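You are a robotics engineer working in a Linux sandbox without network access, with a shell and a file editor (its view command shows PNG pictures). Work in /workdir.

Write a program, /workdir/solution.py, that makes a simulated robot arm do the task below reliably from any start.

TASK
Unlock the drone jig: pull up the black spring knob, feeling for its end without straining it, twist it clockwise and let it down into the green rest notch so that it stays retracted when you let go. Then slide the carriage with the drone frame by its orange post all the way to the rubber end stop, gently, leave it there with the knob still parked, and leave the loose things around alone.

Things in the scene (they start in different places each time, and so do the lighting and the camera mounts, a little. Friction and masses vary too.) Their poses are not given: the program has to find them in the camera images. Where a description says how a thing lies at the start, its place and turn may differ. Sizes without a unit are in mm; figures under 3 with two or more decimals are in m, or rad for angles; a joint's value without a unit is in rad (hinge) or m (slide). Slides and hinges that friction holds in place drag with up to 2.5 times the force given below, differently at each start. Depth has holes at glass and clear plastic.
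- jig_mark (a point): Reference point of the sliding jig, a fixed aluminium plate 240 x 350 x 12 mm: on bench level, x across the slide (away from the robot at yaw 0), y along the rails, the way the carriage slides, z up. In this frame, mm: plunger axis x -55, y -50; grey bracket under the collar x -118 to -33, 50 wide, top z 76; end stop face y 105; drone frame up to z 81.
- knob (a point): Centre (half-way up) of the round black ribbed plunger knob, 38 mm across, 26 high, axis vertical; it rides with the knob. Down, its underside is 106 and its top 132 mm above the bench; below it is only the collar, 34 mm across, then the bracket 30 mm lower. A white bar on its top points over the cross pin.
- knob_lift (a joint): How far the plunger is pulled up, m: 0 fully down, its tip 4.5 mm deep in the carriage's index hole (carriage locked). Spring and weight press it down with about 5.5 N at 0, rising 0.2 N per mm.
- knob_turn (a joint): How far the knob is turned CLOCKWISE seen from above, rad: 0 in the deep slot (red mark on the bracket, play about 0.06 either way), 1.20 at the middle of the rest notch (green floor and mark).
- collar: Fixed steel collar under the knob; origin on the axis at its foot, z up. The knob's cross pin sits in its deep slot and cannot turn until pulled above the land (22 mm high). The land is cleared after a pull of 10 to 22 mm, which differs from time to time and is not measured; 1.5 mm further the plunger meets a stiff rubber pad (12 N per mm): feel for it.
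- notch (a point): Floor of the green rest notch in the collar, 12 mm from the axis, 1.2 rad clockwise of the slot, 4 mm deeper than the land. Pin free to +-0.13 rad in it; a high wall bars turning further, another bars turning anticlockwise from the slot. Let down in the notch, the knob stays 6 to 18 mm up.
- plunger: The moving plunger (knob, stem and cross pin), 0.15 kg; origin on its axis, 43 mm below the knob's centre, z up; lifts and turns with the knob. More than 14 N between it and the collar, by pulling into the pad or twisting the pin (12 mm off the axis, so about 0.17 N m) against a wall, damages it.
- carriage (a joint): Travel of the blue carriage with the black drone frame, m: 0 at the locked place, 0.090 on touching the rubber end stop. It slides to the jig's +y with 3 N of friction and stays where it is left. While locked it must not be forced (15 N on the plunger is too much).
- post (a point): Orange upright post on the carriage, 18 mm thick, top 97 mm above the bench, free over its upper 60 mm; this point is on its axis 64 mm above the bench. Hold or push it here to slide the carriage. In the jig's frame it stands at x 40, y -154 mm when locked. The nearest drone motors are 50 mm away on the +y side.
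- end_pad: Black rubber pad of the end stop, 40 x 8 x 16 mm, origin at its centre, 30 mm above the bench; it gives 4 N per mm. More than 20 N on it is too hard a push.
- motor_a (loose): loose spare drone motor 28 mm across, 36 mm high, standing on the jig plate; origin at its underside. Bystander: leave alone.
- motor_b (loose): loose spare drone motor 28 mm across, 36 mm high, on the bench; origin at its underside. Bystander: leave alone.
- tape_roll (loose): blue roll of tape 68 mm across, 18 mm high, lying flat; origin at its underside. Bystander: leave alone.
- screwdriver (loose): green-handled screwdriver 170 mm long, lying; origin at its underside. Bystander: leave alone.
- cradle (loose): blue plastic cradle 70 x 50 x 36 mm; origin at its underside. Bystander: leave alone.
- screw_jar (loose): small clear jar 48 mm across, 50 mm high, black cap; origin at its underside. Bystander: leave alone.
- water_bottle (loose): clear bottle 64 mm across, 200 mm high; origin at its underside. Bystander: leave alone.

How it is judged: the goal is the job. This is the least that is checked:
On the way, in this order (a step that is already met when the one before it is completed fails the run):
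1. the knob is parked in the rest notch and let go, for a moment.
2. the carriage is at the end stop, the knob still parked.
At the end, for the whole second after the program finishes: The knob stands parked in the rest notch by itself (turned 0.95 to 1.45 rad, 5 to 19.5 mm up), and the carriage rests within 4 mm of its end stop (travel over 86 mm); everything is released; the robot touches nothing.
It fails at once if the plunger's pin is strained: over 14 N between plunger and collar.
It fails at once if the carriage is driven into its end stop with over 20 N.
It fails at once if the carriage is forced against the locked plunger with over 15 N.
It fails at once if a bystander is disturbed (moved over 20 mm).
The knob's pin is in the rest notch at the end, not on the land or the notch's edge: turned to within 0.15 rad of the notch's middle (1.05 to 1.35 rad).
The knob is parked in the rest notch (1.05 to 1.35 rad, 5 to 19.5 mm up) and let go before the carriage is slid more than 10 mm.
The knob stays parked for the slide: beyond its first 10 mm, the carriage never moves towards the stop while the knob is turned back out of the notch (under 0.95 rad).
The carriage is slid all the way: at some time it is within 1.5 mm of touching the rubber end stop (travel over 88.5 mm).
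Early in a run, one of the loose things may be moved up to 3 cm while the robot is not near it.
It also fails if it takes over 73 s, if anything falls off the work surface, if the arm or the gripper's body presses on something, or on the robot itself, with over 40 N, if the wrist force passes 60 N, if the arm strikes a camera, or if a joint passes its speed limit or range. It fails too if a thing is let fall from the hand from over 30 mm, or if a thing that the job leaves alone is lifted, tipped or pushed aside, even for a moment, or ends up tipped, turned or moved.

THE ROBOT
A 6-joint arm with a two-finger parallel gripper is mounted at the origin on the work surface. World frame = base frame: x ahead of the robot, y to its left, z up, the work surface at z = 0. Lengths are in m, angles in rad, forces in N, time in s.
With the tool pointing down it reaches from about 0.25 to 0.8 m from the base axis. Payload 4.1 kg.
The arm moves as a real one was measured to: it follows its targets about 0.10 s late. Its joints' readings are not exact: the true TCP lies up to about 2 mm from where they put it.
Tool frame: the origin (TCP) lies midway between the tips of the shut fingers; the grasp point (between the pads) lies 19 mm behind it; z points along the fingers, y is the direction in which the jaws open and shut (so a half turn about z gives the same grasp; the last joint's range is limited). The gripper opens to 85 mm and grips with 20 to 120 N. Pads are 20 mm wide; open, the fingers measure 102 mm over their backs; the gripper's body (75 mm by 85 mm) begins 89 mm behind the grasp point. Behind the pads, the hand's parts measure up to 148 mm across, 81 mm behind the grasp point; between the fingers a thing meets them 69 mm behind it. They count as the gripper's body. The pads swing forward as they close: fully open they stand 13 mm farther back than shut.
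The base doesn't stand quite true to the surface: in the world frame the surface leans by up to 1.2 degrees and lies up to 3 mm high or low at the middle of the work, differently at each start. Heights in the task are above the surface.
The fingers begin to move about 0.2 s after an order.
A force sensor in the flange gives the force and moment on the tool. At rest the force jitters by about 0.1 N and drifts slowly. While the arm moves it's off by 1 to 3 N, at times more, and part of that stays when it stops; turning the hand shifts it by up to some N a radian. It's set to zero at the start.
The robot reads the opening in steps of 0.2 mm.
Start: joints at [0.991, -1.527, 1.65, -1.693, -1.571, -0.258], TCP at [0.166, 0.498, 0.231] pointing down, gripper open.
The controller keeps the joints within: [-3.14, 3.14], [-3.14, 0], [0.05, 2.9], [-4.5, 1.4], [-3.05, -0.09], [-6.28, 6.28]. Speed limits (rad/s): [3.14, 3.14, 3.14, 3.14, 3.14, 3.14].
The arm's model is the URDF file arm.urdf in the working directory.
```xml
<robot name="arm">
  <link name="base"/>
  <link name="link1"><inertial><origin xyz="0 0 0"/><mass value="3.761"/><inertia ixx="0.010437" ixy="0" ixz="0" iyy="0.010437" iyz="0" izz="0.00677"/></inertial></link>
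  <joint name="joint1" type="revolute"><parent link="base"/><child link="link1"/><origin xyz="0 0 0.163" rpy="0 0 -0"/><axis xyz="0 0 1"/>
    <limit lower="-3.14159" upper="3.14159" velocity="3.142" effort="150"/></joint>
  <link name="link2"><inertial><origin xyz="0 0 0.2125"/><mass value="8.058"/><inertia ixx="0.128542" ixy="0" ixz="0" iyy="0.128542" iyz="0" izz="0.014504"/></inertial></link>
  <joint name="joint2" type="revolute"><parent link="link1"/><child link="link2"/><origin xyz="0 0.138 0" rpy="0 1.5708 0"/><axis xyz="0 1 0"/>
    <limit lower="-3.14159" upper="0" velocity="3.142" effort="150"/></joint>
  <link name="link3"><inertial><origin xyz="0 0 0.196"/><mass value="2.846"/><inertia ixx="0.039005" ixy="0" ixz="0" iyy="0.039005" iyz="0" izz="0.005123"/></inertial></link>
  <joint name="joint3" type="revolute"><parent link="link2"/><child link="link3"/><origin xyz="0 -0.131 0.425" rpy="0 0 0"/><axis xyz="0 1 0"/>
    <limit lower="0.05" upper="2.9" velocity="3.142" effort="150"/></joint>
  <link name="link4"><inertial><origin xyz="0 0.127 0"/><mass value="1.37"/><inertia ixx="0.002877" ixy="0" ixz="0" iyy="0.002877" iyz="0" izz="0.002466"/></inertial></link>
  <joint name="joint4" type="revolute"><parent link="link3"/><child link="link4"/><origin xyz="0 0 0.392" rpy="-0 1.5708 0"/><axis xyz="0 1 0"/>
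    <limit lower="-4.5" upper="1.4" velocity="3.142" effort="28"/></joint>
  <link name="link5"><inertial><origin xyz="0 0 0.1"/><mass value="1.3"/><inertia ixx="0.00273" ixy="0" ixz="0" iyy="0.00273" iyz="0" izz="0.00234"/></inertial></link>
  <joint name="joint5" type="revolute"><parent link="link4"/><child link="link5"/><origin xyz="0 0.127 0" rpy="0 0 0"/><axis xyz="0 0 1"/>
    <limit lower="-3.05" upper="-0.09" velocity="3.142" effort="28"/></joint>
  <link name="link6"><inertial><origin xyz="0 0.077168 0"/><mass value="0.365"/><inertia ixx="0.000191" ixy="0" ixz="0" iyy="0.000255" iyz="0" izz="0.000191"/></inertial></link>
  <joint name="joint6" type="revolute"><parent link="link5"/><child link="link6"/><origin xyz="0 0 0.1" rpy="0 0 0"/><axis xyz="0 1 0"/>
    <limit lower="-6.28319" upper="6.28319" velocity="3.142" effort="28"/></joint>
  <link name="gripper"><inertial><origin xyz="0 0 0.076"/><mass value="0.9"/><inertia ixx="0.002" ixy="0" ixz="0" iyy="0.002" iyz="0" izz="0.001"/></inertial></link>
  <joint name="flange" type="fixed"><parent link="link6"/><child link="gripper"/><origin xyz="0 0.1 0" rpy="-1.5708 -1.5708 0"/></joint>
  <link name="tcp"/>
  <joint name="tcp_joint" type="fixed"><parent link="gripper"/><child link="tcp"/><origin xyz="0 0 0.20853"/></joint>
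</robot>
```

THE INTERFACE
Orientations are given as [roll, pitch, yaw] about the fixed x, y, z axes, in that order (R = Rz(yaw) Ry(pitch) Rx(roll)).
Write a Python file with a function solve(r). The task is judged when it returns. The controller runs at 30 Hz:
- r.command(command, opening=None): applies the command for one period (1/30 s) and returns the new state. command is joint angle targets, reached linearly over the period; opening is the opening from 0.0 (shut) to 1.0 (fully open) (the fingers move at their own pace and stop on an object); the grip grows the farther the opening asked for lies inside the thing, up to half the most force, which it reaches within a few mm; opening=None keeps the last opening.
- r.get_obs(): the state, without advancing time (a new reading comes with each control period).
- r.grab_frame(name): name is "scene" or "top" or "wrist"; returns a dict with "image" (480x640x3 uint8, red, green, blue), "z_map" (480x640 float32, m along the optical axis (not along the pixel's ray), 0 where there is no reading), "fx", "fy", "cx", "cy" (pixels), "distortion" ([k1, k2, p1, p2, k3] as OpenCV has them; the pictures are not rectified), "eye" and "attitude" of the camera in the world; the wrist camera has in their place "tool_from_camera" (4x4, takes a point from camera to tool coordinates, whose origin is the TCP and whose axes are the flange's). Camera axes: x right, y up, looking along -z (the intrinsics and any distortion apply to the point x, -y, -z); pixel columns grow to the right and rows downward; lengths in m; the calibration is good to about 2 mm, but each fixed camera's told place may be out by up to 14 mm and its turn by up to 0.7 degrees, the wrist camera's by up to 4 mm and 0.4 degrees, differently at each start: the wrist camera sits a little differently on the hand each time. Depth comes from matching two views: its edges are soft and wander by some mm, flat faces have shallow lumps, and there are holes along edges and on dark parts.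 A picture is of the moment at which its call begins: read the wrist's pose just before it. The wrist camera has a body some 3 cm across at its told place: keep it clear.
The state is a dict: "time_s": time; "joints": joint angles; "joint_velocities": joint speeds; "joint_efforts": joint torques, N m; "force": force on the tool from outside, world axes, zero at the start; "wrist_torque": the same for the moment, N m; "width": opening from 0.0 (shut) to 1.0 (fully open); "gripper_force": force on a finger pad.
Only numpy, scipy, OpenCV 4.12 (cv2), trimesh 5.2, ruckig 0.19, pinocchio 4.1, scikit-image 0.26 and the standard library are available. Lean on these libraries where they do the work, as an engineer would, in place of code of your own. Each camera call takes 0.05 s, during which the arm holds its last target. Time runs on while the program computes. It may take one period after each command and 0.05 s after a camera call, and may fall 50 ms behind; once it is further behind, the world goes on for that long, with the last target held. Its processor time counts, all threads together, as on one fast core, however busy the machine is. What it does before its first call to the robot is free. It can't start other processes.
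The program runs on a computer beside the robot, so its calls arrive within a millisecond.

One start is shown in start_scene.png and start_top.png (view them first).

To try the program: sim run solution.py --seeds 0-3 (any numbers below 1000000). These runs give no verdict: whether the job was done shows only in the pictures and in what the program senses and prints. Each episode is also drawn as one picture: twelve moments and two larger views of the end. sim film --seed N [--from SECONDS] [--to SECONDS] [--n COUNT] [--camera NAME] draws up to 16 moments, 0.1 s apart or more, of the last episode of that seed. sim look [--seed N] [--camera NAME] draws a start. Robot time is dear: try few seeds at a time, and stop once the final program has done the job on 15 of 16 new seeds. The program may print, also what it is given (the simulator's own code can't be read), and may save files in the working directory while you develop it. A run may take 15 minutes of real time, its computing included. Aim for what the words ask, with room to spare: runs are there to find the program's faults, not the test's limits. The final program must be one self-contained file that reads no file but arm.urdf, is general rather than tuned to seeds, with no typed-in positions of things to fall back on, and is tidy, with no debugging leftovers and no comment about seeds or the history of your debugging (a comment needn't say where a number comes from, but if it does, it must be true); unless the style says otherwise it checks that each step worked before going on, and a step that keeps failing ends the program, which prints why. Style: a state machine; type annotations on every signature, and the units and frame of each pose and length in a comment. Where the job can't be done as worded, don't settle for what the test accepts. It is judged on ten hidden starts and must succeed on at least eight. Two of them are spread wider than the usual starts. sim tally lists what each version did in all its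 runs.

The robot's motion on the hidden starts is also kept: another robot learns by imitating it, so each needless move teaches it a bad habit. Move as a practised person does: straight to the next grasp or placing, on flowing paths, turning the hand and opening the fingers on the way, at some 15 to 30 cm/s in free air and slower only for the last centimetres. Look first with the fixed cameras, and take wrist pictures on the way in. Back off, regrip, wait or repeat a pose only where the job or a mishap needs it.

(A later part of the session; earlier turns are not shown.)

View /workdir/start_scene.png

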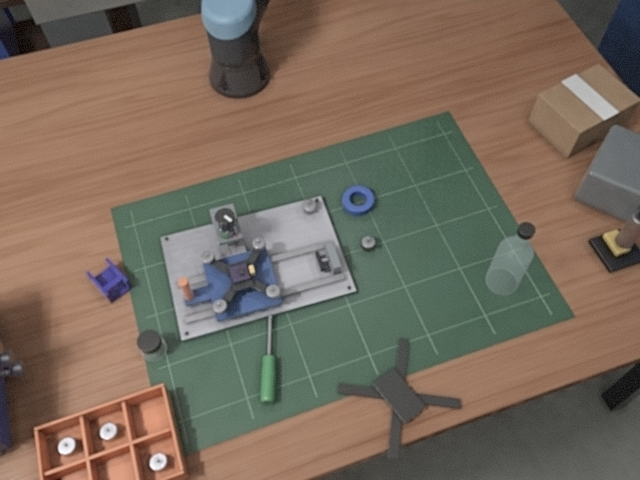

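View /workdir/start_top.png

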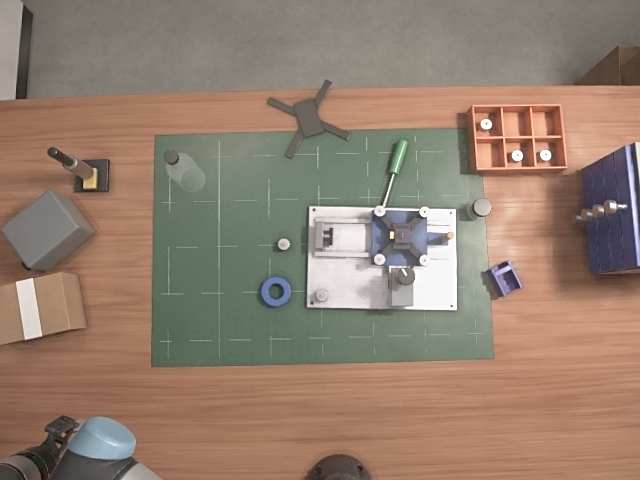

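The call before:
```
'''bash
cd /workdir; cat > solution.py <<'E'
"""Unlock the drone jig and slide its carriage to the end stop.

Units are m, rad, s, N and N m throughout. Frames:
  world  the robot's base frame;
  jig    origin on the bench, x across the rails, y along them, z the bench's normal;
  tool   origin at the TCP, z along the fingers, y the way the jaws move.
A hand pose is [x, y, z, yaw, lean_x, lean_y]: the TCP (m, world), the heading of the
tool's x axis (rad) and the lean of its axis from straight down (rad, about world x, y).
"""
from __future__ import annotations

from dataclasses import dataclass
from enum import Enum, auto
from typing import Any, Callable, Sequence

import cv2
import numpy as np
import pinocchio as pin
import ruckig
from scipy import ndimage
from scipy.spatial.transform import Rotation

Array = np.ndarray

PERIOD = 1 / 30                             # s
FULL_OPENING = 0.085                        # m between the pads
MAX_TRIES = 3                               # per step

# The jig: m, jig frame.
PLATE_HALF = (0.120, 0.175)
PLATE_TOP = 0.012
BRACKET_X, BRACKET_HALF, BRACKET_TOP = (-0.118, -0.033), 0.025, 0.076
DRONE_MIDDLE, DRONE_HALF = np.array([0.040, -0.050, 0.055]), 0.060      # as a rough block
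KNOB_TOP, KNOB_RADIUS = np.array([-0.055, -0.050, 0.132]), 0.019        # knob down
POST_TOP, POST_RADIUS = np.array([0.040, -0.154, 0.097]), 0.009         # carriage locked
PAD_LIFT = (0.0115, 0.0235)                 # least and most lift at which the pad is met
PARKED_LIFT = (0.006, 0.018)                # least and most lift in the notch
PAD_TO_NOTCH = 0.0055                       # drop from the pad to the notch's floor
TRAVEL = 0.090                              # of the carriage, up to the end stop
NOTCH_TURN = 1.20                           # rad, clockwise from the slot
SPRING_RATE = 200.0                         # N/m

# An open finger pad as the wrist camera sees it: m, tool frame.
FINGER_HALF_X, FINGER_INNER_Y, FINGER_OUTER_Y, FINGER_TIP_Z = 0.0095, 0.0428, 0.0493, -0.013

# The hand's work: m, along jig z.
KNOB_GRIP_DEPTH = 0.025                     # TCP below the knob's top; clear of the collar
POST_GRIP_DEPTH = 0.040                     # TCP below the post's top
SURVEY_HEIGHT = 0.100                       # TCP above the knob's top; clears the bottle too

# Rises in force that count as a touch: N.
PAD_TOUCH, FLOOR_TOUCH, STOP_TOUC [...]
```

```text
seed 0: ran (18.92 s)
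  peaks (forces smoothed over 0.04 s; joint_speed as a share of its limit): {'wrist_N': 13.23, 'joint_speed': 0.32}
  printed:
    drop 0.004826541248528039 lift 0.014651495010778715
    seen 0.014290813123821654 1.2355321757407332 0.5510058142372755
    post [-0.0026 -0.0032  0.0003]
    travel 0.09144073227211574
    Done: the knob is parked and the carriage is at its end stop.
    id 13576
seed 0 drawn, picture: /workdir/pics/film_10_0.png
1 run
Jig(knob=array([ 0.43,  0.15,  0.14]), yaw=np.float64(-0.5069321089316321), lean=array([ 0.02,  0.00])) [ 2.75 -2.50  3.75]
 0.13 approach   [-455.62  125.94  222.14] [-455.68  125.98  222.18] 1.756 F [-0.09 -0.26  0.19] Mz 0.002 85.0 85.0 0
 0.20 approach   [-454.82  125.61  222.19] [-455.55  125.94  222.14] 1.756 F [-0.58 -0.12 -0.24] Mz 0.006 85.0 85.0 0
 0.27 approach   [-451.81  124.35  222.36] [-454.88  125.62  222.17] 1.755 F [-0.48 -0.03 -0.17] Mz 0.004 85.0 85.0 0
 0.33 approach   [-445.36  121.65  222.73] [-452.40  124.54  222.25] 1.751 F [-1.58  0.29 -0.13] Mz 0.008 85.0 85.0 0
 0.40 approach   [-435.23  117.42  223.30] [-446.94  122.29  222.61] 1.744 F [-1.80  0.42  0.44] Mz -0.000 85.0 85.0 0
 0.47 approach   [-421.44  111.65  224.09] [-437.97  118.56  223.09] 1.732 F [-1.63  0.67 -0.41] Mz 0.002 85.0 85.0 0
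 0.53 approach   [-404.73  104.67  225.05] [-425.43  113.36  223.80] 1.714 F [-1.72  1.20 -1.41] Mz -0.007 85.0 85.0 0
 0.60 approach   [-386.55   97.07  226.08] [-409.80  106.94  224.77] 1.692 F [-1.19 -0.16  0.02] Mz 0.005 85.0 85.0 0
 0.67 approach   [-368.12   89.37  227.14] [-392.30   99.71  225.78] 1.668 F [-0.75  0.67  0.27] Mz 0.002 85.0 85.0 0
 0.73 approach   [-349.70   81.66  228.19] [-374.10   92.13  226.84] 1.643 F [-0.47 -0.45 -0.31] Mz 0.002 85.0 85.0 0
 0.80 approach   [-331.27   73.96  229.24] [-355.68   84.46  227.92] 1.617 F [-0.49  0.27 -0.52] Mz 0.004 85.0 85.0 0
 0.87 approach   [-312.84   66.26  230.29] [-337.25   76.77  228.95] 1.591 F [ 0.23 -0.27 -0.72] Mz -0.003 85.0 85.0 0
 0.93 approach   [-294.42   58.55  231.35] [-318.83   69.06  229.99] 1.565 F [ 0.31 -0.03 -1.33] Mz -0.008 85.0 85.0 0
 1.00 approach   [-275.99   50.85  232.40] [-300.41   61.36  231.04] 1.540 F [ 0.50  0.56 -0.82] Mz -0.013 85.0 85.0 0
 1.07 approach   [-257.56   43.15  233.45] [-281.99   53.68  232.11] 1.514 F [-0.06  1.32 -0.01] Mz -0.012 85.0 85.0 0
 1.13 approach   [-239.13   35.45  234.50] [-263.57   45.99  233.16] 1.488 F [ 0.85  1.25 -0.43] Mz -0.011 85.0 85.0 0
 1.20 approach   [-220.71   27.74  235.56] [-245.13   38.32  234.29] 1.462 F [ 1.30  1.64 -0.52] Mz -0.006 85.0 85.0 0
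 1.27 approach   [-202.28   20.04  236.61] [-226.73   30.60  235.26] 1.437 F [ 0.59  0.51 -0.28] Mz -0.016 85.0 85.0 0
 1.33 approach   [-183.85   12.34  237.66] [-208.36   22.91  236.32] 1.411 F [ 0.07  0.14 -0.39] Mz -0.004 85.0 85.0 0
 1.40 approach   [-165.43    4.63  238.71] [-189.92   15.20  237.36] 1.385 F [ 0.66  1.65 -0.57] Mz -0.007 85.0 85.0 0
 1.47 approach   [-147.00   -3.07  239.77] [-171.51    7.49  238.39] 1.360 F [ 1.41  0.48 -0.25] Mz -0.010 85.0 85.0 0
 1.53 approach   [-128.57  -10.77  240.82] [-153.11   -0.19  239.40] 1.334 F [ 0.46  0.50 -0.49] Mz -0.007 85.0 85.0 0
 1.60 approach   [-110.15  -18.47  241.87] [-134.68   -7.86  240.52] 1.308 F [ 1.22  1.33 -0.08] Mz -0.019 85.0 85.0 0
 1.67 approach   [-92.18 -25.99 242.90] [-116.26  -15.57  241.56] 1.282 F [ 2.50  0.23  0.06] Mz -0.011 85.0 85.0 0
 1.73 approach   [-76.02 -32.74 243.82] [-98.32 -23.12 242.56] 1.257 F [ 2.71  1.11 -0.20] Mz -0.022 85.0 85.0 0
 1.80 approach   [-63.06 -38.16 244.56] [-81.76 -30.09 243.52] 1.234 F [ 2.30 -0.03 -0.26] Mz -0.014 85.0 85.0 0
 1.87 approach   [-53.78 -42.04 245.09] [-67.91 -35.98 244.26] 1.215 F [ 3.42  0.13 -0.08] Mz -0.023 85.0 85.0 0
 1.93 approach   [-48.18 -44.38 245.41] [-57.44 -40.42 244.82] 1.200 F [ 3.74  0.36  0.42] Mz -0.012 85.0 85.0 0
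 2.05 reach_knob [-45.86 -45.39 245.10] [-48.71 -44.18 245.27] 1.188 F [ 2.92  0.35 -0.21] Mz -0.011 60.0 85.0 0
 2.12 reach_knob [-45.67 -45.73 242.10] [-46.64 -45.04 244.95] 1.185 F [ 2.32 -0.00  0.59] Mz -0.018 60.0 85.0 0
 2.18 reach_knob [-46.37 -46.05 235.14] [-45.80 -45.53 242.60] 1.184 F [ 2.19  0.28  1.16] Mz -0.027 60.0 85.0 0
 2.25 reach_knob [-47.42 -46.53 224.65] [-46.02 -45.84 236.97] 1.185 F [ 2.74  0.27  1.59] Mz -0.019 60.0 76.6 0
 2.32 reach_knob [-48.62 -47.06 212.78] [-46.92 -46.22 227.79] 1.186 F [ 2.27  0.68  1.53] Mz -0.009 60.0 66.8 0
 2.38 reach_knob [-49.83 -47.60 200.85] [-48.07 -46.78 216.57] 1.188 F [ 2.41 -0.26 -0.10] Mz -0.019 60.0 60.1 0
 2.45 reach_knob [-51.03 -48.14 188.92] [-49.30 -47.34 204.81] 1.190 F [ 2.12  0.67  0.09] Mz -0.030 60.0 59.9 0
 2.52 reach_knob [-52.23 -48.69 176.99] [-50.53 -47.88 192.89] 1.192 F [ 2.38 -0.24  0.25] Mz -0.026 60.0 59.9 0
 2.58 reach_knob [-53.43 -49.22 165.12] [-51.72 -48.45 180.95] 1.194 F [ 2.58  0.36  0.41] Mz -0.031 60.0 59.9 0
 2.65 reach_knob [-54.49 -49.70 154.62] [-52.94 -49.01 169.12] 1.196 F [ 2.87  0.29 -0.02] Mz -0.016 60.0 59.9 0
 2.72 reach_knob [-55.19 -50.02 147.64] [-54.11 -49.53 158.42] 1.198 F [ 2.06  1.23 -1.28] Mz -0.016 60.0 59.9 0
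 2.83 reach_knob [-55.50 -50.15 144.37] [-55.30 -50.10 148.18] 1.199 F [ 2.65  0.41  0.35] Mz -0.014 60.0 59.9 0
 2.90 reach_knob [-55.52 -50.17 142.40] [-55.44 -50.13 145.42] 1.200 F [ 3.04  0.14  0.27] Mz -0.024 60.0 59.9 0
 2.97 reach_knob [-55.47 -50.15 138.90] [-55.49 -50.16 143.03] 1.200 F [ 2.47  0.50  1.11] Mz -0.029 60.0 59.9 0
 3.03 reach_knob [-55.39 -50.12 133.62] [-55.38 -50.08 139.89] 1.200 F [ 3.07  0.07  0.99] Mz -0.025 60.0 59.9 0
 3.10 reach_knob [-55.30 -50.10 127.65] [-55.28 -50.06 135.19] 1.200 F [ 2.57  0.84  0.84] Mz -0.016 60.0 59.9 0
 3.17 reach_knob [-55.22 -50.07 121.65] [-55.27 -50.07 129.59] 1.200 F [ 2.24  0.08 -0.17] Mz -0.025 60.0 59.9 0
 3.23 reach_knob [-55.13 -50.04 115.77] [-55.18 -50.04 123.67] 1.200 F [ 2.97 -0.08 -0.11] Mz -0.014 60.0 59.9 0
 3.30 reach_knob [-55.06 -50.02 110.96] [-55.16 -50.06 117.79] 1.200 F [ 2.61  0.00 -0.32] Mz -0.014 60.0 59.9 0
 3.37 grip_knob  [-55.02 -50.01 108.07] [-55.13 -50.06 112.77] 1.200 F [ 2.73 -0.73 -0.07] Mz -0.014 42.0 59.9 0
 3.43 grip_knob  [-55.00 -50.00 107.07] [-55.15 -50.10 109.33] 1.200 F [ 2.30  0.03 -0.07] Mz -0.019 42.0 59.9 0
 3.50 grip_knob  [-55.00 -50.00 107.00] [-55.12 -50.07 107.61] 1.200 F [ 2.21  0.53 -0.05] Mz -0.016 42.0 59.9 0
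 3.57 grip_knob  [-55.00 -50.00 107.00] [-55.07 -50.03 107.13] 1.200 F [ 2.27  0.13  0.21] Mz -0.020 42.0 51.6 0
 3.63 grip_knob  [-55.00 -50.00 107.00] [-55.02 -50.01 107.00] 1.200 F [ 2.06  0.04 -0.17] Mz -0.017 42.0 42.6 0
 3.70 grip_knob  [-55.00 -50.00 107.00] [-55.04 -50.00 106.97] 1.200 F [-0.00 -0.01  0.21] Mz 0.001 40.3 41.9 0
 3.77 grip_knob  [-55.00 -50.00 107.00] [-55.03 -49.98 107.01] 1.200 F [ 0.05 -0.05  0.20] Mz 0.008 38.7 41.9 0
 3.83 grip_knob  [-55.00 -50.00 107.00] [-55.04 -49.99 107.00] 1.200 F [-0.00 -0.30  0.29] Mz 0.008 37.0 41.9 0
 3.90 grip_knob  [-55.00 -50.00 107.00] [-55.01 -50.00 106.97] 1.200 F [ 0.25 -0.27  0.07] Mz -0.001 35.3 40.4 0
 3.97 grip_knob  [-55.00 -50.00 107.00] [-54.84 -50.04 107.06] 1.200 F [ 2.08 -1.34  0.50] Mz -0.001 34.0 38.7 1
 4.03 grip_knob  [-54.98 -50.01 107.00] [-54.43 -50.18 107.24] 1.200 F [ 3.08 -2.42  2.61] Mz 0.006 34.0 37.2 8
 4.10 grip_knob  [-54.97 -50.02 107.03] [-54.36 -50.17 107.44] 1.200 F [ 1.59 -3.84  7.07] Mz -0.007 34.0 36.0 28
 4.17 grip_knob  [-54.96 -50.06 107.10] [-54.34 -50.18 107.60] 1.200 F [ 0.65 -4.36  9.29] Mz -0.006 34.0 34.9 45
 4.23 grip_knob  [-54.96 -50.09 107.18] [-54.35 -50.17 107.63] 1.200 F [ 1.87 -3.53  7.25] Mz -0.009 34.0 34.9 46
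 4.30 grip_knob  [-54.95 -50.11 107.24] [-54.39 -50.21 107.63] 1.200 F [ 2.30 -2.93  5.96] Mz -0.005 34.0 34.9 46
 4.37 grip_knob  [-54.94 -50.13 107.28] [-54.36 -50.23 107.66] 1.200 F [ 2.62 -2.46  4.70] Mz 0.001 34.0 34.9 46
 4.43 grip_knob  [-54.92 -50.14 107.32] [-54.38 -50.25 107.64] 1.200 F [ 2.69 -2.09  4.06] Mz -0.003 34.0 34.9 45
 4.50 grip_knob  [-54.90 -50.15 107.35] [-54.38 -50.25 107.67] 1.200 F [ 3.13 -1.85  3.59] Mz -0.018 34.0 34.9 45
 4.57 pull       [-54.88 -50.16 107.39] [-54.38 -50.25 107.68] 1.200 F [ 3.15 -1.80  3.09] Mz -0.010 34.0 34.9 45
 4.63 pull       [-54.86 -50.17 108.01] [-54.40 -50.28 107.69] 1.200 F [ 3.66 -0.95  0.74] Mz 0.001 34.0 34.9 45
 4.70 pull       [-54.83 -50.17 109.51] [-54.45 -50.32 107.99] 1.200 F [ 5.93  0.73 -5.83] Mz 0.007 34.0 34.9 45
 4.77 pull       [-54.78 -50.17 111.43] [-54.47 -50.34 109.00] 1.200 F [ 5.92  0.18 -6.42] Mz 0.013 34.0 34.9 45
 4.83 pull       [-54.73 -50.17 113.36] [-54.45 -50.35 110.71] 1.200 F [ 5.69  0.52 -6.73] Mz 0.011 34.0 34.9 45
 4.90 pull       [-54.68 -50.17 115.29] [-54.44 -50.30 112.58] 1.200 F [ 5.53  0.75 -7.09] Mz 0.004 34.0 34.9 45
 4.97 pull       [-54.64 -50.17 116.86] [-54.43 -50.32 114.44] 1.200 F [ 5.13  0.71 -7.24] Mz -0.007 34.0 34.9 45
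 5.03 pull       [-54.60 -50.17 117.63] [-54.41 -50.32 116.04] 1.200 F [ 4.89  0.54 -7.61] Mz -0.010 34.0 34.9 45
 5.10 pull       [-54.56 -50.17 117.93] [-54.41 -50.32 117.02] 1.200 F [ 4.43  0.47 -7.91] Mz -0.011 34.0 34.9 45
 5.17 pull       [-54.52 -50.17 118.19] [-54.43 -50.31 117.48] 1.200 F [ 4.53 -0.03 -7.90] Mz -0.009 34.0 34.9 45
 5.23 pull       [-54.49 -50.17 118.46] [-54.42 -50.32 117.78] 1.200 F [ 4.53  0.57 -7.65] Mz -0.004 34.0 34.9 45
 5.30 pull       [-54.45 -50.17 118.73] [-54.38 -50.34 118.08] 1.200 F [ 4.34  0.97 -8.25] Mz -0.011 34.0 34.9 45
 5.37 pull       [-54.42 -50.17 118.99] [-54.38 -50.34 118.31] 1.200 F [ 4.25  0.99 -7.98] Mz -0.025 34.0 34.9 45
 5.43 pull       [-54.39 -50.17 119.26] [-54.40 -50.32 118.56] 1.200 F [ 3.81  0.90 -8.33] Mz -0.014 34.0 34.9 45
 5.50 pull       [-54.37 -50.17 119.53] [-54.37 -50.30 118.82] 1.200 F [ 3.57  0.61 -8.50] Mz -0.017 34.0 34.9 45
 5.57 pull       [-54.34 -50.17 119.79] [-54.36 -50.34 119.09] 1.200 F [ 3.60  0.59 -8.24] Mz -0.015 34.0 34.9 45
 5.63 pull       [-54.31 -50.17 120.06] [-54.36 -50.31 119.34] 1.200 F [ 3.20  0.81 -8.30] Mz -0.017 34.0 34.9 45
 5.70 pull       [-54.29 -50.17 120.33] [-54.36 -50.34 119.58] 1.200 F [ 3.08  0.82 -8.51] Mz -0.010 34.0 34.9 45
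 5.77 pull       [-54.27 -50.17 120.59] [-54.36 -50.32 119.83] 1.200 F [ 3.30  0.91 -8.65] Mz -0.014 34.0 34.9 45
 5.83 pull       [-54.24 -50.17 120.86] [-54.32 -50.34 120.11] 1.200 F [ 3.04  1.03 -8.76] Mz -0.004 34.0 34.9 45
 5.90 pull       [-54.22 -50.17 121.13] [-54.35 -50.33 120.35] 1.200 F [ 3.01  0.90 -8.43] Mz -0.002 34.0 34.9 45
 5.97 pull       [-54.20 -50.16 121.39] [-54.32 -50.32 120.64] 1.200 F [ 3.08  0.81 -8.37] Mz -0.011 34.0 34.9 45
 6.03 pull       [-54.18 -50.16 121.66] [-54.36 -50.34 120.83] 1.200 F [ 2.81  1.19 -8.76] Mz -0.011 34.0 34.9 45
 6.10 pull       [-54.17 -50.16 121.93] [-54.31 -50.32 121.15] 1.200 F [ 2.43  1.49 -8.75] Mz -0.017 34.0 34.9 45
 6.17 pull       [-54.15 -50.16 122.19] [-54.31 -50.34 121.39] 1.200 F [ 2.19  1.08 -8.76] Mz -0.019 34.0 34.9 45
 6.23 pull       [-54.14 -50.16 122.46] [-54.34 -50.34 121.61] 1.200 F [ 2.43  0.95 -8.85] Mz -0.021 34.0 34.9 45
 6.30 pull       [-54.12 -50.16 122.73] [-54.34 -50.32 121.89] 1.200 F [ 2.31  0.99 -9.07] Mz -0.023 34.0 34.9 45
 6.37 pull       [-54.11 -50.16 122.99] [-54.31 -50.34 122.18] 1.200 F [ 2.32  1.09 -9.05] Mz -0.017 34.0 34.9 45
 6.43 pull       [-54.10 -50.16 123.26] [-54.29 -50.35 122.44] 1.200 F [ 2.21  1.06 -9.01] Mz -0.015 34.0 34.9 45
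 6.50 pull       [-54.08 -50.15 123.53] [-54.28 -50.33 122.71] 1.200 F [ 2.09  1.31 -8.99] Mz -0.022 34.0 34.9 45
 6.57 pull       [-54.07 -50.15 123.79] [-54.31 -50.34 122.94] 1.200 F [ 2.12  0.80 -9.34] Mz -0.012 34.0 34.9 45
 6.63 pull       [-54.06 -50.15 124.06] [-54.32 -50.34 123.17] 1.200 F [ 1.81  1.26 -9.03] Mz -0.021 34.0 34.9 45
 6.70 pull       [-54.05 -50.15 124.33] [-54.30 -50.35 123.45] 1.200 F [ 1.99  1.40 -9.15] Mz -0.022 34.0 34.9 45
 6.77 pull       [-54.04 -50.15 124.59] [-54.30 -50.33 123.71] 1.200 F [ 1.87  1.07 -9.35] Mz -0.028 34.0 34.9 45
 6.83 pull       [-54.04 -50.15 124.86] [-54.29 -50.33 123.99] 1.200 F [ 1.34  1.17 -9.28] Mz -0.009 34.0 34.9 45
 6.90 pull       [-54.03 -50.14 125.13] [-54.26 -50.30 124.27] 1.200 F [ 1.47  0.90 -8.94] Mz -0.009 34.0 34.9 45
 6.97 pull       [-54.03 -50.14 125.39] [-54.29 -50.33 124.51] 1.200 F [ 1.39  0.93 -9.42] Mz -0.010 34.0 34.9 45
 7.03 pull       [-54.02 -50.14 125.66] [-54.26 -50.32 124.77] 1.200 F [ 1.96  0.85 -9.61] Mz -0.020 34.0 34.9 45
 7.10 pull       [-54.01 -50.14 125.93] [-54.27 -50.32 125.05] 1.200 F [ 1.37  1.37 -9.48] Mz -0.008 34.0 34.9 45
 7.17 pull       [-54.01 -50.14 126.19] [-54.32 -50.32 125.27] 1.200 F [ 1.48  1.34 -9.27] Mz -0.028 34.0 34.9 45
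 7.23 pull       [-54.01 -50.13 126.46] [-54.29 -50.33 125.53] 1.200 F [ 1.58  1.50 -9.65] Mz -0.002 34.0 34.9 45
 7.30 pull       [-54.00 -50.13 126.73] [-54.29 -50.33 125.81] 1.200 F [ 1.75  1.26 -9.82] Mz -0.013 34.0 34.9 45
 7.37 pull       [-54.00 -50.13 126.99] [-54.29 -50.33 126.07] 1.200 F [ 1.56  1.27 -9.93] Mz -0.005 34.0 34.9 45
 7.43 pull       [-53.99 -50.13 127.26] [-54.30 -50.31 126.34] 1.200 F [ 1.82  1.10 -9.87] Mz -0.011 34.0 34.9 45
 7.50 pull       [-53.98 -50.13 127.53] [-54.27 -50.33 126.60] 1.200 F [ 2.00  1.03 -9.86] Mz -0.013 34.0 34.9 45
 7.57 pull       [-53.97 -50.12 127.79] [-54.26 -50.30 126.88] 1.200 F [ 1.83  1.32 -9.87] Mz -0.028 34.0 34.9 45
 7.63 pull       [-53.96 -50.12 128.06] [-54.27 -50.32 127.16] 1.200 F [ 1.79  1.31 -9.95] Mz -0.015 34.0 34.9 45
 7.70 pull       [-53.96 -50.12 128.33] [-54.25 -50.31 127.43] 1.200 F [  1.67   1.33 -10.09] Mz -0.024 34.0 34.9 45
 7.77 pull       [-53.95 -50.11 128.59] [-54.30 -50.31 127.64] 1.200 F [  1.76   1.46 -10.20] Mz -0.022 34.0 34.9 45
 7.83 pull       [-53.94 -50.11 128.86] [-54.29 -50.31 127.92] 1.200 F [ 1.51  1.34 -9.97] Mz -0.014 34.0 34.9 45
 7.90 pull       [-53.94 -50.10 129.13] [-54.30 -50.34 128.13] 1.200 F [  1.88   1.77 -11.68] Mz -0.013 34.0 34.9 45
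 7.97 pull       [-53.92 -50.09 129.39] [-54.27 -50.32 128.36] 1.200 F [  2.67   1.96 -13.61] Mz -0.006 34.0 34.9 45
 8.03 twist      [-53.92 -50.09 127.76] [-54.25 -50.28 128.23] 1.200 F [  1.96   1.20 -11.33] Mz -0.013 34.0 34.9 45
 8.10 twist      [-53.92 -50.09 127.76] [-54.25 -50.29 127.52] 1.199 F [ 1.80  1.91 -9.33] Mz 0.008 34.0 34.9 45
 8.17 twist      [-53.92 -50.09 127.76] [-54.26 -50.31 127.22] 1.193 F [ 1.34  1.06 -9.25] Mz 0.023 34.0 34.9 45
 8.23 twist      [-53.92 -50.09 127.76] [-54.24 -50.28 127.22] 1.179 F [ 1.57  0.87 -8.79] Mz 0.025 34.0 34.9 45
 8.30 twist      [-53.92 -50.09 127.76] [-54.26 -50.28 127.18] 1.153 F [ 2.15  0.88 -9.27] Mz 0.025 34.0 34.9 45
 8.37 twist      [-53.92 -50.09 127.76] [-54.23 -50.30 127.19] 1.114 F [ 2.47  0.02 -9.70] Mz 0.024 34.0 34.9 45
 8.43 twist      [-53.92 -50.09 127.76] [-54.20 -50.30 127.20] 1.063 F [ 2.66 -0.20 -9.42] Mz 0.029 34.0 34.9 45
 8.50 twist      [-53.92 -50.09 127.76] [-54.17 -50.33 127.21] 1.003 F [ 3.38  0.72 -9.69] Mz 0.032 34.0 34.9 45
 8.57 twist      [-53.92 -50.09 127.76] [-54.12 -50.35 127.20] 0.938 F [  4.36  -0.05 -10.04] Mz 0.024 34.0 34.9 45
< truncated lines 139-143 >
...   [-53.81 -50.09 127.76] [-54.00 -50.48 127.16] 0.605 F [ 5.85 -3.11 -9.66] Mz -0.003 34.0 34.9 45
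 8.97 twist      [-53.79 -50.10 127.76] [-53.97 -50.51 127.17] 0.539 F [ 5.91 -4.07 -8.63] Mz 0.019 34.0 34.9 45
 9.03 twist      [-53.76 -50.11 127.76] [-53.97 -50.53 127.19] 0.472 F [ 6.41 -4.20 -8.24] Mz -0.011 34.0 34.9 45
 9.10 twist      [-53.73 -50.12 127.76] [-53.90 -50.56 127.21] 0.405 F [ 5.87 -4.33 -9.43] Mz -0.000 34.0 34.9 45
 9.17 twist      [-53.70 -50.13 127.76] [-53.88 -50.57 127.20] 0.339 F [ 6.47 -4.73 -9.29] Mz -0.013 34.0 34.9 45
 9.23 twist      [-53.66 -50.16 127.76] [-53.85 -50.61 127.17] 0.272 F [ 5.96 -5.28 -9.52] Mz 0.005 34.0 34.9 45
 9.30 twist      [-53.63 -50.18 127.76] [-53.82 -50.64 127.17] 0.207 F [ 6.38 -6.02 -9.58] Mz -0.015 34.0 34.9 45
 9.37 twist      [-53.59 -50.21 127.76] [-53.82 -50.65 127.16] 0.146 F [ 6.32 -6.06 -9.48] Mz -0.004 34.0 34.9 45
 9.43 twist      [-53.56 -50.24 127.76] [-53.80 -50.72 127.15] 0.093 F [ 5.83 -6.52 -8.85] Mz -0.017 34.0 34.9 45
 9.50 twist      [-53.53 -50.28 127.76] [-53.79 -50.74 127.15] 0.053 F [ 5.67 -6.73 -9.45] Mz -0.027 34.0 34.9 45
 9.57 twist      [-53.50 -50.32 127.76] [-53.78 -50.77 127.13] 0.025 F [ 5.77 -6.84 -8.97] Mz -0.024 34.0 34.9 45
 9.63 twist      [-53.47 -50.35 127.76] [-53.75 -50.78 127.13] 0.009 F [ 5.72 -6.57 -9.20] Mz -0.022 34.0 34.9 45
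 9.70 let_down   [-53.46 -50.37 127.75] [-53.77 -50.82 127.12] 0.003 F [ 5.46 -6.84 -9.08] Mz -0.036 34.0 34.9 45
 9.77 let_down   [-53.46 -50.37 127.40] [-53.77 -50.80 127.09] 0.001 F [ 4.97 -6.82 -8.90] Mz -0.028 34.0 34.9 45
 9.83 let_down   [-53.46 -50.37 126.60] [-53.74 -50.82 126.81] 0.000 F [ 5.28 -6.81 -8.64] Mz -0.029 34.0 34.9 45
 9.90 let_down   [-53.46 -50.37 125.62] [-53.76 -50.79 126.19] 0.000 F [ 4.85 -6.65 -8.67] Mz -0.039 34.0 34.9 45
 9.97 let_down   [-53.46 -50.37 124.78] [-53.74 -50.81 125.31] -0.000 F [ 4.80 -7.09 -8.75] Mz -0.029 34.0 34.9 45
10.03 let_down   [-53.46 -50.37 124.33] [-53.74 -50.81 124.49] -0.000 F [ 4.96 -6.26 -8.80] Mz -0.029 34.0 34.9 45
10.10 let_down   [-53.46 -50.37 124.11] [-53.77 -50.78 123.93] -0.000 F [ 5.09 -6.33 -8.01] Mz -0.031 34.0 34.9 45
10.17 let_down   [-53.46 -50.37 123.91] [-53.77 -50.78 123.61] -0.000 F [ 4.68 -6.16 -8.00] Mz -0.036 34.0 34.9 45
10.23 let_down   [-53.46 -50.37 123.71] [-53.76 -50.80 123.40] -0.000 F [ 4.90 -6.35 -8.03] Mz -0.026 34.0 34.9 45
10.30 let_down   [-53.46 -50.37 123.51] [-53.77 -50.78 123.18] -0.000 F [ 5.15 -6.48 -7.82] Mz -0.025 34.0 34.9 45
10.37 let_down   [-53.46 -50.37 123.31] [-53.79 -50.79 122.96] -0.000 F [ 4.75 -6.54 -7.77] Mz -0.031 34.0 34.9 45
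10.43 let_down   [-53.46 -50.37 123.11] [-53.76 -50.79 122.78] -0.000 F [ 5.08 -6.44 -8.00] Mz -0.029 34.0 34.9 45
10.50 let_down   [-53.46 -50.37 122.91] [-53.79 -50.77 122.56] -0.000 F [ 4.82 -6.08 -7.64] Mz -0.021 34.0 34.9 45
10.57 let_down   [-53.46 -50.37 122.71] [-53.77 -50.77 122.43] -0.000 F [ 4.27 -6.79 -6.43] Mz -0.021 34.0 34.9 45
10.63 leave_knob [-53.46 -50.37 122.32] [-53.79 -50.76 122.25] -0.000 F [ 3.59 -7.13 -3.86] Mz -0.035 58.0 34.9 45
10.70 leave_knob [-53.46 -50.37 122.32] [-53.74 -50.76 122.10] -0.000 F [ 2.45 -7.60 -0.77] Mz -0.039 58.0 34.9 45
10.77 leave_knob [-53.46 -50.37 122.32] [-53.73 -50.75 122.07] -0.000 F [ 1.74 -7.91  0.09] Mz -0.026 58.0 34.9 45
10.83 leave_knob [-53.46 -50.37 122.32] [-53.81 -50.80 121.92] -0.000 F [ 3.46 -4.95 -1.28] Mz -0.040 58.0 38.5 0
10.90 leave_knob [-53.46 -50.37 122.38] [-53.50 -50.43 122.24] 0.000 F [ 4.05 -3.94  0.71] Mz -0.052 58.0 48.1 0
10.97 leave_knob [-53.51 -50.36 123.82] [-53.51 -50.39 122.44] 0.000 F [ 3.90 -4.02  0.06] Mz -0.048 58.0 57.4 0
11.03 leave_knob [-53.68 -50.32 128.82] [-53.60 -50.44 123.63] 0.000 F [ 4.22 -4.43 -0.73] Mz -0.051 58.0 58.0 0
11.10 leave_knob [-53.97 -50.25 137.61] [-53.82 -50.47 127.60] -0.000 F [ 4.49 -4.99 -1.61] Mz -0.054 58.0 58.0 0
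11.17 leave_knob [-54.33 -50.16 148.37] [-54.05 -50.38 135.04] 0.000 F [ 3.15 -4.46 -1.48] Mz -0.061 58.0 58.0 0
11.23 leave_knob [-54.66 -50.08 158.41] [-54.24 -50.22 144.85] 0.000 F [ 3.50 -3.66 -0.35] Mz -0.051 58.0 58.0 0
11.35 reach_post [-54.84 -50.08 165.29] [-54.39 -49.85 159.79] 0.000 F [ 3.70 -4.16  0.91] Mz -0.041 58.0 58.0 0
11.42 reach_post [-53.58 -51.54 168.24] [-54.59 -50.15 163.83] 0.000 F [ 4.11 -4.60 -0.86] Mz -0.049 58.0 58.0 0
11.48 reach_post [-48.91 -56.67 168.65] [-53.51 -51.37 167.05] 0.000 F [ 3.06 -3.20 -0.42] Mz -0.060 58.0 58.0 0
11.55 reach_post [-40.53 -65.84 168.65] [-49.78 -55.50 168.35] 0.001 F [ 2.71 -2.70 -0.01] Mz -0.056 58.0 58.0 0
11.62 reach_post [-29.71 -77.69 168.65] [-42.72 -63.29 168.65] 0.001 F [ 2.81 -3.74  0.13] Mz -0.044 58.0 58.0 0
11.68 reach_post [-18.47 -89.99 168.65] [-32.94 -73.91 168.69] 0.001 F [ 4.04 -4.17  1.20] Mz -0.038 58.0 58.0 0
11.75 reach_post [  -7.23 -102.30  168.65] [-22.03 -85.81 168.69] 0.000 F [ 4.49 -4.69  0.20] Mz -0.048 58.0 58.0 0
11.82 reach_post [   4.01 -114.60  168.28] [-10.86 -98.01 168.67] 0.000 F [ 3.55 -4.78  0.23] Mz -0.049 40.0 58.0 0
11.88 reach_post [  15.25 -126.91  165.73] [   0.43 -110.30  168.23] 0.000 F [ 4.00 -4.98 -0.07] Mz -0.067 40.0 58.0 0
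11.95 reach_post [  26.01 -138.69  159.90] [  11.76 -122.55  166.28] 0.000 F [ 5.55 -3.94  0.36] Mz -0.057 40.0 58.0 0
12.02 reach_post [  34.23 -147.68  151.11] [  22.53 -134.29  161.44] -0.000 F [ 4.83 -5.42  0.17] Mz -0.066 40.0 49.6 0
12.08 reach_post [  38.73 -152.61  141.15] [  31.31 -143.98  153.74] -0.000 F [ 5.04 -4.72  0.70] Mz -0.053 40.0 40.7 0
12.15 reach_post [  39.96 -153.96  131.15] [  36.86 -150.22  144.37] -0.001 F [ 5.82 -4.80  0.19] Mz -0.050 40.0 40.0 0
12.22 reach_post [  40.00 -154.00  121.56] [  39.25 -153.04  134.43] -0.001 F [ 4.49 -5.04  0.73] Mz -0.039 40.0 40.0 0
12.28 reach_post [  40.00 -154.00  114.22] [  39.87 -153.85  124.87] -0.000 F [ 4.30 -4.23 -0.35] Mz -0.054 40.0 40.0 0
12.40 reach_post [  40.00 -154.00  110.13] [  39.72 -154.11  113.49] -0.000 F [ 3.36 -4.40 -0.95] Mz -0.049 40.0 40.0 0
12.47 reach_post [  39.95 -154.06  108.04] [  39.90 -154.07  110.97] -0.000 F [ 3.76 -3.69  0.44] Mz -0.049 40.0 40.0 0
12.53 reach_post [  39.78 -154.27  104.68] [  39.95 -154.06  108.69] 0.000 F [ 3.79 -3.39  0.81] Mz -0.055 40.0 40.0 0
12.60 reach_post [  39.48 -154.63   98.74] [  39.92 -154.20  105.56] 0.000 F [ 4.32 -3.52  1.33] Mz -0.041 40.0 40.0 0
12.67 reach_post [  39.09 -155.11   91.06] [  39.74 -154.49  100.40] 0.000 F [ 3.78 -4.76  0.68] Mz -0.048 40.0 40.0 0
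12.73 reach_post [  38.68 -155.60   83.08] [  39.39 -154.90   93.48] 0.000 F [ 3.81 -4.61  0.85] Mz -0.057 40.0 40.0 0
12.80 reach_post [  38.28 -156.10   75.11] [  38.93 -155.40   85.75] 0.000 F [ 3.73 -3.93  0.45] Mz -0.034 40.0 40.0 0
12.87 reach_post [  37.89 -156.57   67.44] [  38.50 -155.90   77.80] 0.000 F [ 3.89 -4.54  0.33] Mz -0.057 40.0 40.0 0
12.93 reach_post [  37.59 -156.93   61.54] [  38.03 -156.40   70.12] 0.000 F [ 4.10 -4.32 -0.06] Mz -0.046 40.0 40.0 0
13.00 grip_post  [  37.42 -157.14   58.26] [  37.60 -156.82   63.79] 0.000 F [ 4.46 -4.33 -0.13] Mz -0.050 22.0 40.0 0
13.07 grip_post  [  37.37 -157.19   57.33] [  37.30 -157.10   59.66] -0.000 F [ 4.36 -3.60 -0.12] Mz -0.039 22.0 40.0 0
13.13 grip_post  [  37.37 -157.20   57.30] [  37.26 -157.20   57.90] 0.000 F [ 3.86 -4.24  0.34] Mz -0.053 22.0 40.0 0
13.20 grip_post  [  37.37 -157.20   57.30] [  37.31 -157.22   57.38] 0.000 F [ 4.07 -4.07  0.46] Mz -0.056 22.0 36.4 0
13.27 grip_post  [  37.37 -157.20   57.30] [  37.33 -157.17   57.30] 0.000 F [ 0.04 -0.12 -0.11] Mz -0.004 21.2 26.7 0
13.33 grip_post  [  37.37 -157.20   57.30] [  37.37 -157.20   57.31] 0.000 F [-0.06 -0.22 -0.13] Mz 0.004 19.5 22.0 0
13.40 grip_post  [  37.37 -157.20   57.30] [  37.38 -157.20   57.31] 0.000 F [-0.06 -0.29  0.08] Mz -0.010 17.8 22.0 0
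13.47 grip_post  [  37.37 -157.20   57.30] [  37.35 -157.21   57.29] 0.000 F [-0.01 -0.02 -0.20] Mz -0.003 16.2 21.2 0
13.53 grip_post  [  37.37 -157.20   57.30] [  37.40 -157.20   57.35] 0.000 F [ 0.14 -0.12 -0.13] Mz 0.004 14.5 19.7 0
13.60 grip_post  [  37.37 -157.20   57.30] [  37.41 -157.51   57.32] -0.000 F [-1.20 -5.14  2.70] Mz -0.010 14.0 18.0 2
13.67 grip_post  [  37.36 -157.24   57.33] [  37.40 -157.57   57.39] -0.000 F [-2.46 -4.69  5.31] Mz -0.011 14.0 16.7 23
13.73 grip_post  [  37.35 -157.28   57.37] [  37.43 -157.57   57.51] -0.000 F [-3.28 -4.69  7.40] Mz -0.009 14.0 15.6 47
13.80 grip_post  [  37.32 -157.32   57.44] [  37.41 -157.58   57.56] -0.000 F [-2.69 -4.47  5.92] Mz -0.030 14.0 15.2 56
13.87 grip_post  [  37.31 -157.35   57.48] [  37.40 -157.59   57.58] -0.000 F [-1.66 -3.59  4.41] Mz -0.037 14.0 15.2 55
13.93 grip_post  [  37.30 -157.37   57.51] [  37.43 -157.59   57.64] -0.000 F [-1.00 -2.67  3.37] Mz -0.025 14.0 15.2 55
14.00 slide      [  37.30 -157.35   57.53] [  37.41 -157.60   57.62] -0.000 F [-0.46 -2.48  2.42] Mz -0.016 14.0 15.2 55
14.07 slide      [  37.30 -156.74   57.53] [  37.33 -157.53   57.58] -0.000 F [-0.94 -3.92  2.91] Mz -0.007 14.0 15.2 55
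14.13 slide      [  37.30 -155.34   57.55] [  37.36 -157.24   57.62] -0.000 F [-1.42 -5.82  3.52] Mz 0.001 14.0 15.2 55
14.20 slide      [  37.30 -152.94   57.56] [  37.38 -156.15   57.60] -0.000 F [-1.07 -6.13  2.85] Mz 0.001 14.0 15.2 55
14.27 slide      [  37.30 -149.47   57.57] [  37.42 -154.09   57.63] -0.000 F [-0.57 -7.26  2.03] Mz -0.004 14.0 15.2 55
14.33 slide      [  37.30 -144.95   57.57] [  37.49 -151.01   57.63] -0.000 F [ 0.56 -7.00  1.22] Mz -0.007 14.0 15.2 55
14.40 slide      [  37.30 -139.58   57.57] [  37.52 -146.91   57.57] -0.001 F [ 2.87 -7.65 -1.10] Mz -0.019 14.0 15.2 55
14.47 slide      [  37.31 -133.78   57.57] [  37.64 -141.92   57.59] -0.001 F [ 3.75 -7.16 -1.85] Mz -0.002 14.0 15.2 55
14.53 slide      [  37.33 -127.92   57.57] [  37.69 -136.39   57.55] -0.001 F [ 4.98 -6.89 -3.01] Mz -0.006 14.0 15.2 55
14.60 slide      [  37.36 -122.05   57.55] [  37.77 -130.63   57.54] -0.001 F [ 5.80 -6.84 -4.19] Mz 0.003 14.0 15.2 55
14.67 slide      [  37.41 -116.18   57.53] [  37.87 -124.79   57.51] -0.001 F [ 6.76 -7.09 -4.52] Mz 0.009 14.0 15.2 55
14.73 slide      [  37.46 -110.32   57.50] [  37.99 -118.94   57.49] -0.001 F [ 7.65 -7.44 -4.97] Mz -0.009 14.0 15.2 55
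14.80 slide      [  37.51 -104.45   57.47] [  38.12 -113.10   57.49] -0.001 F [ 8.26 -7.48 -4.99] Mz 0.014 14.0 15.2 55
14.87 slide      [ 37.58 -98.58  57.44] [  38.24 -107.25   57.47] -0.001 F [ 8.59 -7.66 -6.11] Mz 0.006 14.0 15.2 55
14.93 slide      [ 37.64 -92.73  57.40] [  38.35 -101.39   57.41] -0.001 F [ 9.29 -7.24 -5.71] Mz 0.017 14.0 15.2 55
15.00 slide      [ 37.71 -87.15  57.37] [ 38.48 -95.55  57.42] -0.001 F [ 9.44 -7.53 -5.75] Mz 0.025 14.0 15.2 55
15.07 slide      [ 37.79 -82.27  57.33] [ 38.61 -89.98  57.42] -0.001 F [ 9.68 -6.82 -4.97] Mz 0.006 14.0 15.2 55
15.13 slide      [ 37.87 -78.40  57.30] [ 38.70 -84.88  57.38] -0.001 F [ 9.32 -6.81 -5.11] Mz -0.010 14.0 15.2 55
15.20 slide      [ 37.94 -75.60  57.27] [ 38.82 -80.69  57.38] -0.001 F [10.39 -6.59 -4.52] Mz -0.023 14.0 15.2 55
15.27 slide      [ 38.03 -73.85  57.25] [ 38.92 -77.48  57.45] -0.001 F [ 9.61 -6.06 -3.35] Mz -0.028 14.0 15.2 55
15.33 slide      [ 38.10 -72.90  57.24] [ 38.99 -75.36  57.43] -0.001 F [ 8.85 -5.74 -2.92] Mz -0.024 14.0 15.2 55
15.40 slide      [ 38.17 -72.32  57.23] [ 38.99 -74.01  57.41] -0.001 F [ 8.66 -6.05 -2.24] Mz -0.023 14.0 15.2 55
15.47 slide      [ 38.24 -71.78  57.23] [ 39.08 -73.24  57.42] -0.001 F [ 8.01 -6.09 -1.93] Mz -0.017 14.0 15.2 55
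15.53 slide      [ 38.30 -71.25  57.23] [ 39.08 -72.62  57.41] -0.001 F [ 7.44 -6.30 -1.62] Mz -0.002 14.0 15.2 55
15.60 slide      [ 38.35 -70.72  57.23] [ 39.11 -72.09  57.40] -0.001 F [ 7.42 -6.51 -0.99] Mz 0.002 14.0 15.2 55
15.67 slide      [ 38.40 -70.18  57.23] [ 39.11 -71.54  57.40] -0.001 F [ 7.01 -5.78 -1.24] Mz -0.004 14.0 15.2 55
15.73 slide      [ 38.45 -69.65  57.23] [ 39.16 -71.00  57.38] -0.001 F [ 6.61 -5.51 -0.54] Mz -0.005 14.0 15.2 55
15.80 slide      [ 38.50 -69.12  57.23] [ 39.17 -70.45  57.40] -0.001 F [ 5.83 -5.67 -0.67] Mz -0.005 14.0 15.2 55
15.87 slide      [ 38.53 -68.58  57.23] [ 39.21 -69.91  57.43] -0.001 F [ 5.30 -5.63 -0.28] Mz -0.004 14.0 15.2 55
15.93 slide      [ 38.57 -68.05  57.23] [ 39.21 -69.36  57.40] -0.001 F [ 5.25 -5.40 -0.06] Mz 0.007 14.0 15.2 55
16.00 slide      [ 38.60 -67.52  57.23] [ 39.22 -68.82  57.40] -0.001 F [ 5.02 -5.65  0.24] Mz -0.009 14.0 15.2 55
16.07 slide      [ 38.63 -66.98  57.23] [ 39.24 -68.29  57.40] -0.001 F [ 5.10 -5.89  0.03] Mz -0.021 14.0 15.2 55
16.13 slide      [ 38.66 -66.45  57.23] [ 39.26 -67.77  57.40] -0.001 F [ 4.48 -5.90  0.30] Mz -0.011 14.0 15.2 55
16.20 slide      [ 38.69 -65.92  57.23] [ 39.30 -67.22  57.40] -0.001 F [ 4.49 -6.74  0.52] Mz -0.013 14.0 15.2 55
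16.27 slide      [ 38.71 -65.38  57.23] [ 39.28 -66.79  57.38] -0.001 F [ 3.93 -8.51  1.96] Mz -0.003 14.0 15.2 55
16.33 slide      [ 38.73 -64.85  57.23] [ 39.29 -66.38  57.38] -0.001 F [ 2.95 -9.89  2.80] Mz -0.004 14.0 15.2 55
16.40 leave_post [ 38.73 -66.68  57.23] [ 39.30 -66.01  57.38] -0.001 F [  2.49 -10.69   3.07] Mz -0.011 38.0 15.2 56
16.47 leave_post [ 38.73 -66.68  57.23] [ 39.33 -66.28  57.39] -0.000 F [ 5.80 -0.14 -2.86] Mz -0.004 38.0 15.2 55
16.53 leave_post [ 38.73 -66.68  57.23] [ 39.30 -66.57  57.38] -0.000 F [ 6.09  0.63 -2.94] Mz -0.022 38.0 15.2 55
16.60 leave_post [ 38.73 -66.68  57.23] [ 39.18 -66.75  57.24] -0.000 F [-0.32 -0.89 -0.91] Mz -0.002 38.0 18.6 0
16.67 leave_post [ 38.73 -66.68  57.29] [ 38.74 -66.68  57.19] 0.000 F [-0.08 -0.09 -0.36] Mz -0.003 38.0 28.5 0
16.73 leave_post [ 38.73 -66.68  58.73] [ 38.72 -66.74  57.33] -0.000 F [-0.13  0.11 -0.48] Mz 0.012 38.0 37.4 0
16.80 leave_post [ 38.73 -66.68  63.73] [ 38.61 -66.75  58.54] 0.000 F [ 0.35  0.08 -1.29] Mz 0.011 38.0 38.1 0
16.87 leave_post [ 38.73 -66.68  72.67] [ 38.51 -66.79  62.48] 0.000 F [ 0.64 -0.10 -1.59] Mz 0.003 38.0 38.1 0
16.93 leave_post [ 38.73 -66.68  84.23] [ 38.49 -66.79  70.04] 0.000 F [ 0.92 -0.36 -1.86] Mz 0.009 38.0 38.1 0
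17.00 leave_post [ 38.73 -66.68  96.23] [ 38.63 -66.75  80.48] 0.000 F [ 0.18 -0.36 -0.97] Mz -0.004 38.0 38.1 0
17.07 leave_post [ 38.73 -66.68 107.66] [ 38.77 -66.67  92.14] 0.000 F [ 0.57 -0.85 -0.63] Mz 0.011 38.0 38.1 0
17.13 leave_post [ 38.73 -66.68 116.30] [ 38.91 -66.61 103.64] 0.000 F [-0.09  0.15  0.90] Mz -0.007 38.0 38.1 0
17.20 leave_post [ 38.73 -66.68 120.97] [ 39.00 -66.55 113.02] 0.000 F [ 0.64 -0.46  0.07] Mz -0.001 38.0 38.1 0
17.27 leave_post [ 38.73 -66.68 122.20] [ 39.01 -66.51 118.96] 0.000 F [ 0.34 -0.19  0.24] Mz -0.001 38.0 38.1 0
17.33 end        [ 38.73 -66.68 122.23] [ 38.95 -66.55 121.52] 0.000 F [ 0.16 -0.14 -0.45] Mz 0.004 38.0 38.1 0
17.40 end        [ 38.73 -66.68 122.23] [ 38.86 -66.60 122.16] 0.000 F [ 0.04 -0.53 -0.53] Mz 0.001 38.0 38.1 0
17.47 end        [ 38.73 -66.68 122.23] [ 38.78 -66.68 122.22] -0.000 F [ 0.52 -0.65 -0.74] Mz 0.001 38.0 38.1 0
17.53 end        [ 38.73 -66.68 122.23] [ 38.76 -66.66 122.27] 0.000 F [ 0.37 -0.46 -1.28] Mz -0.006 38.0 38.1 0
```

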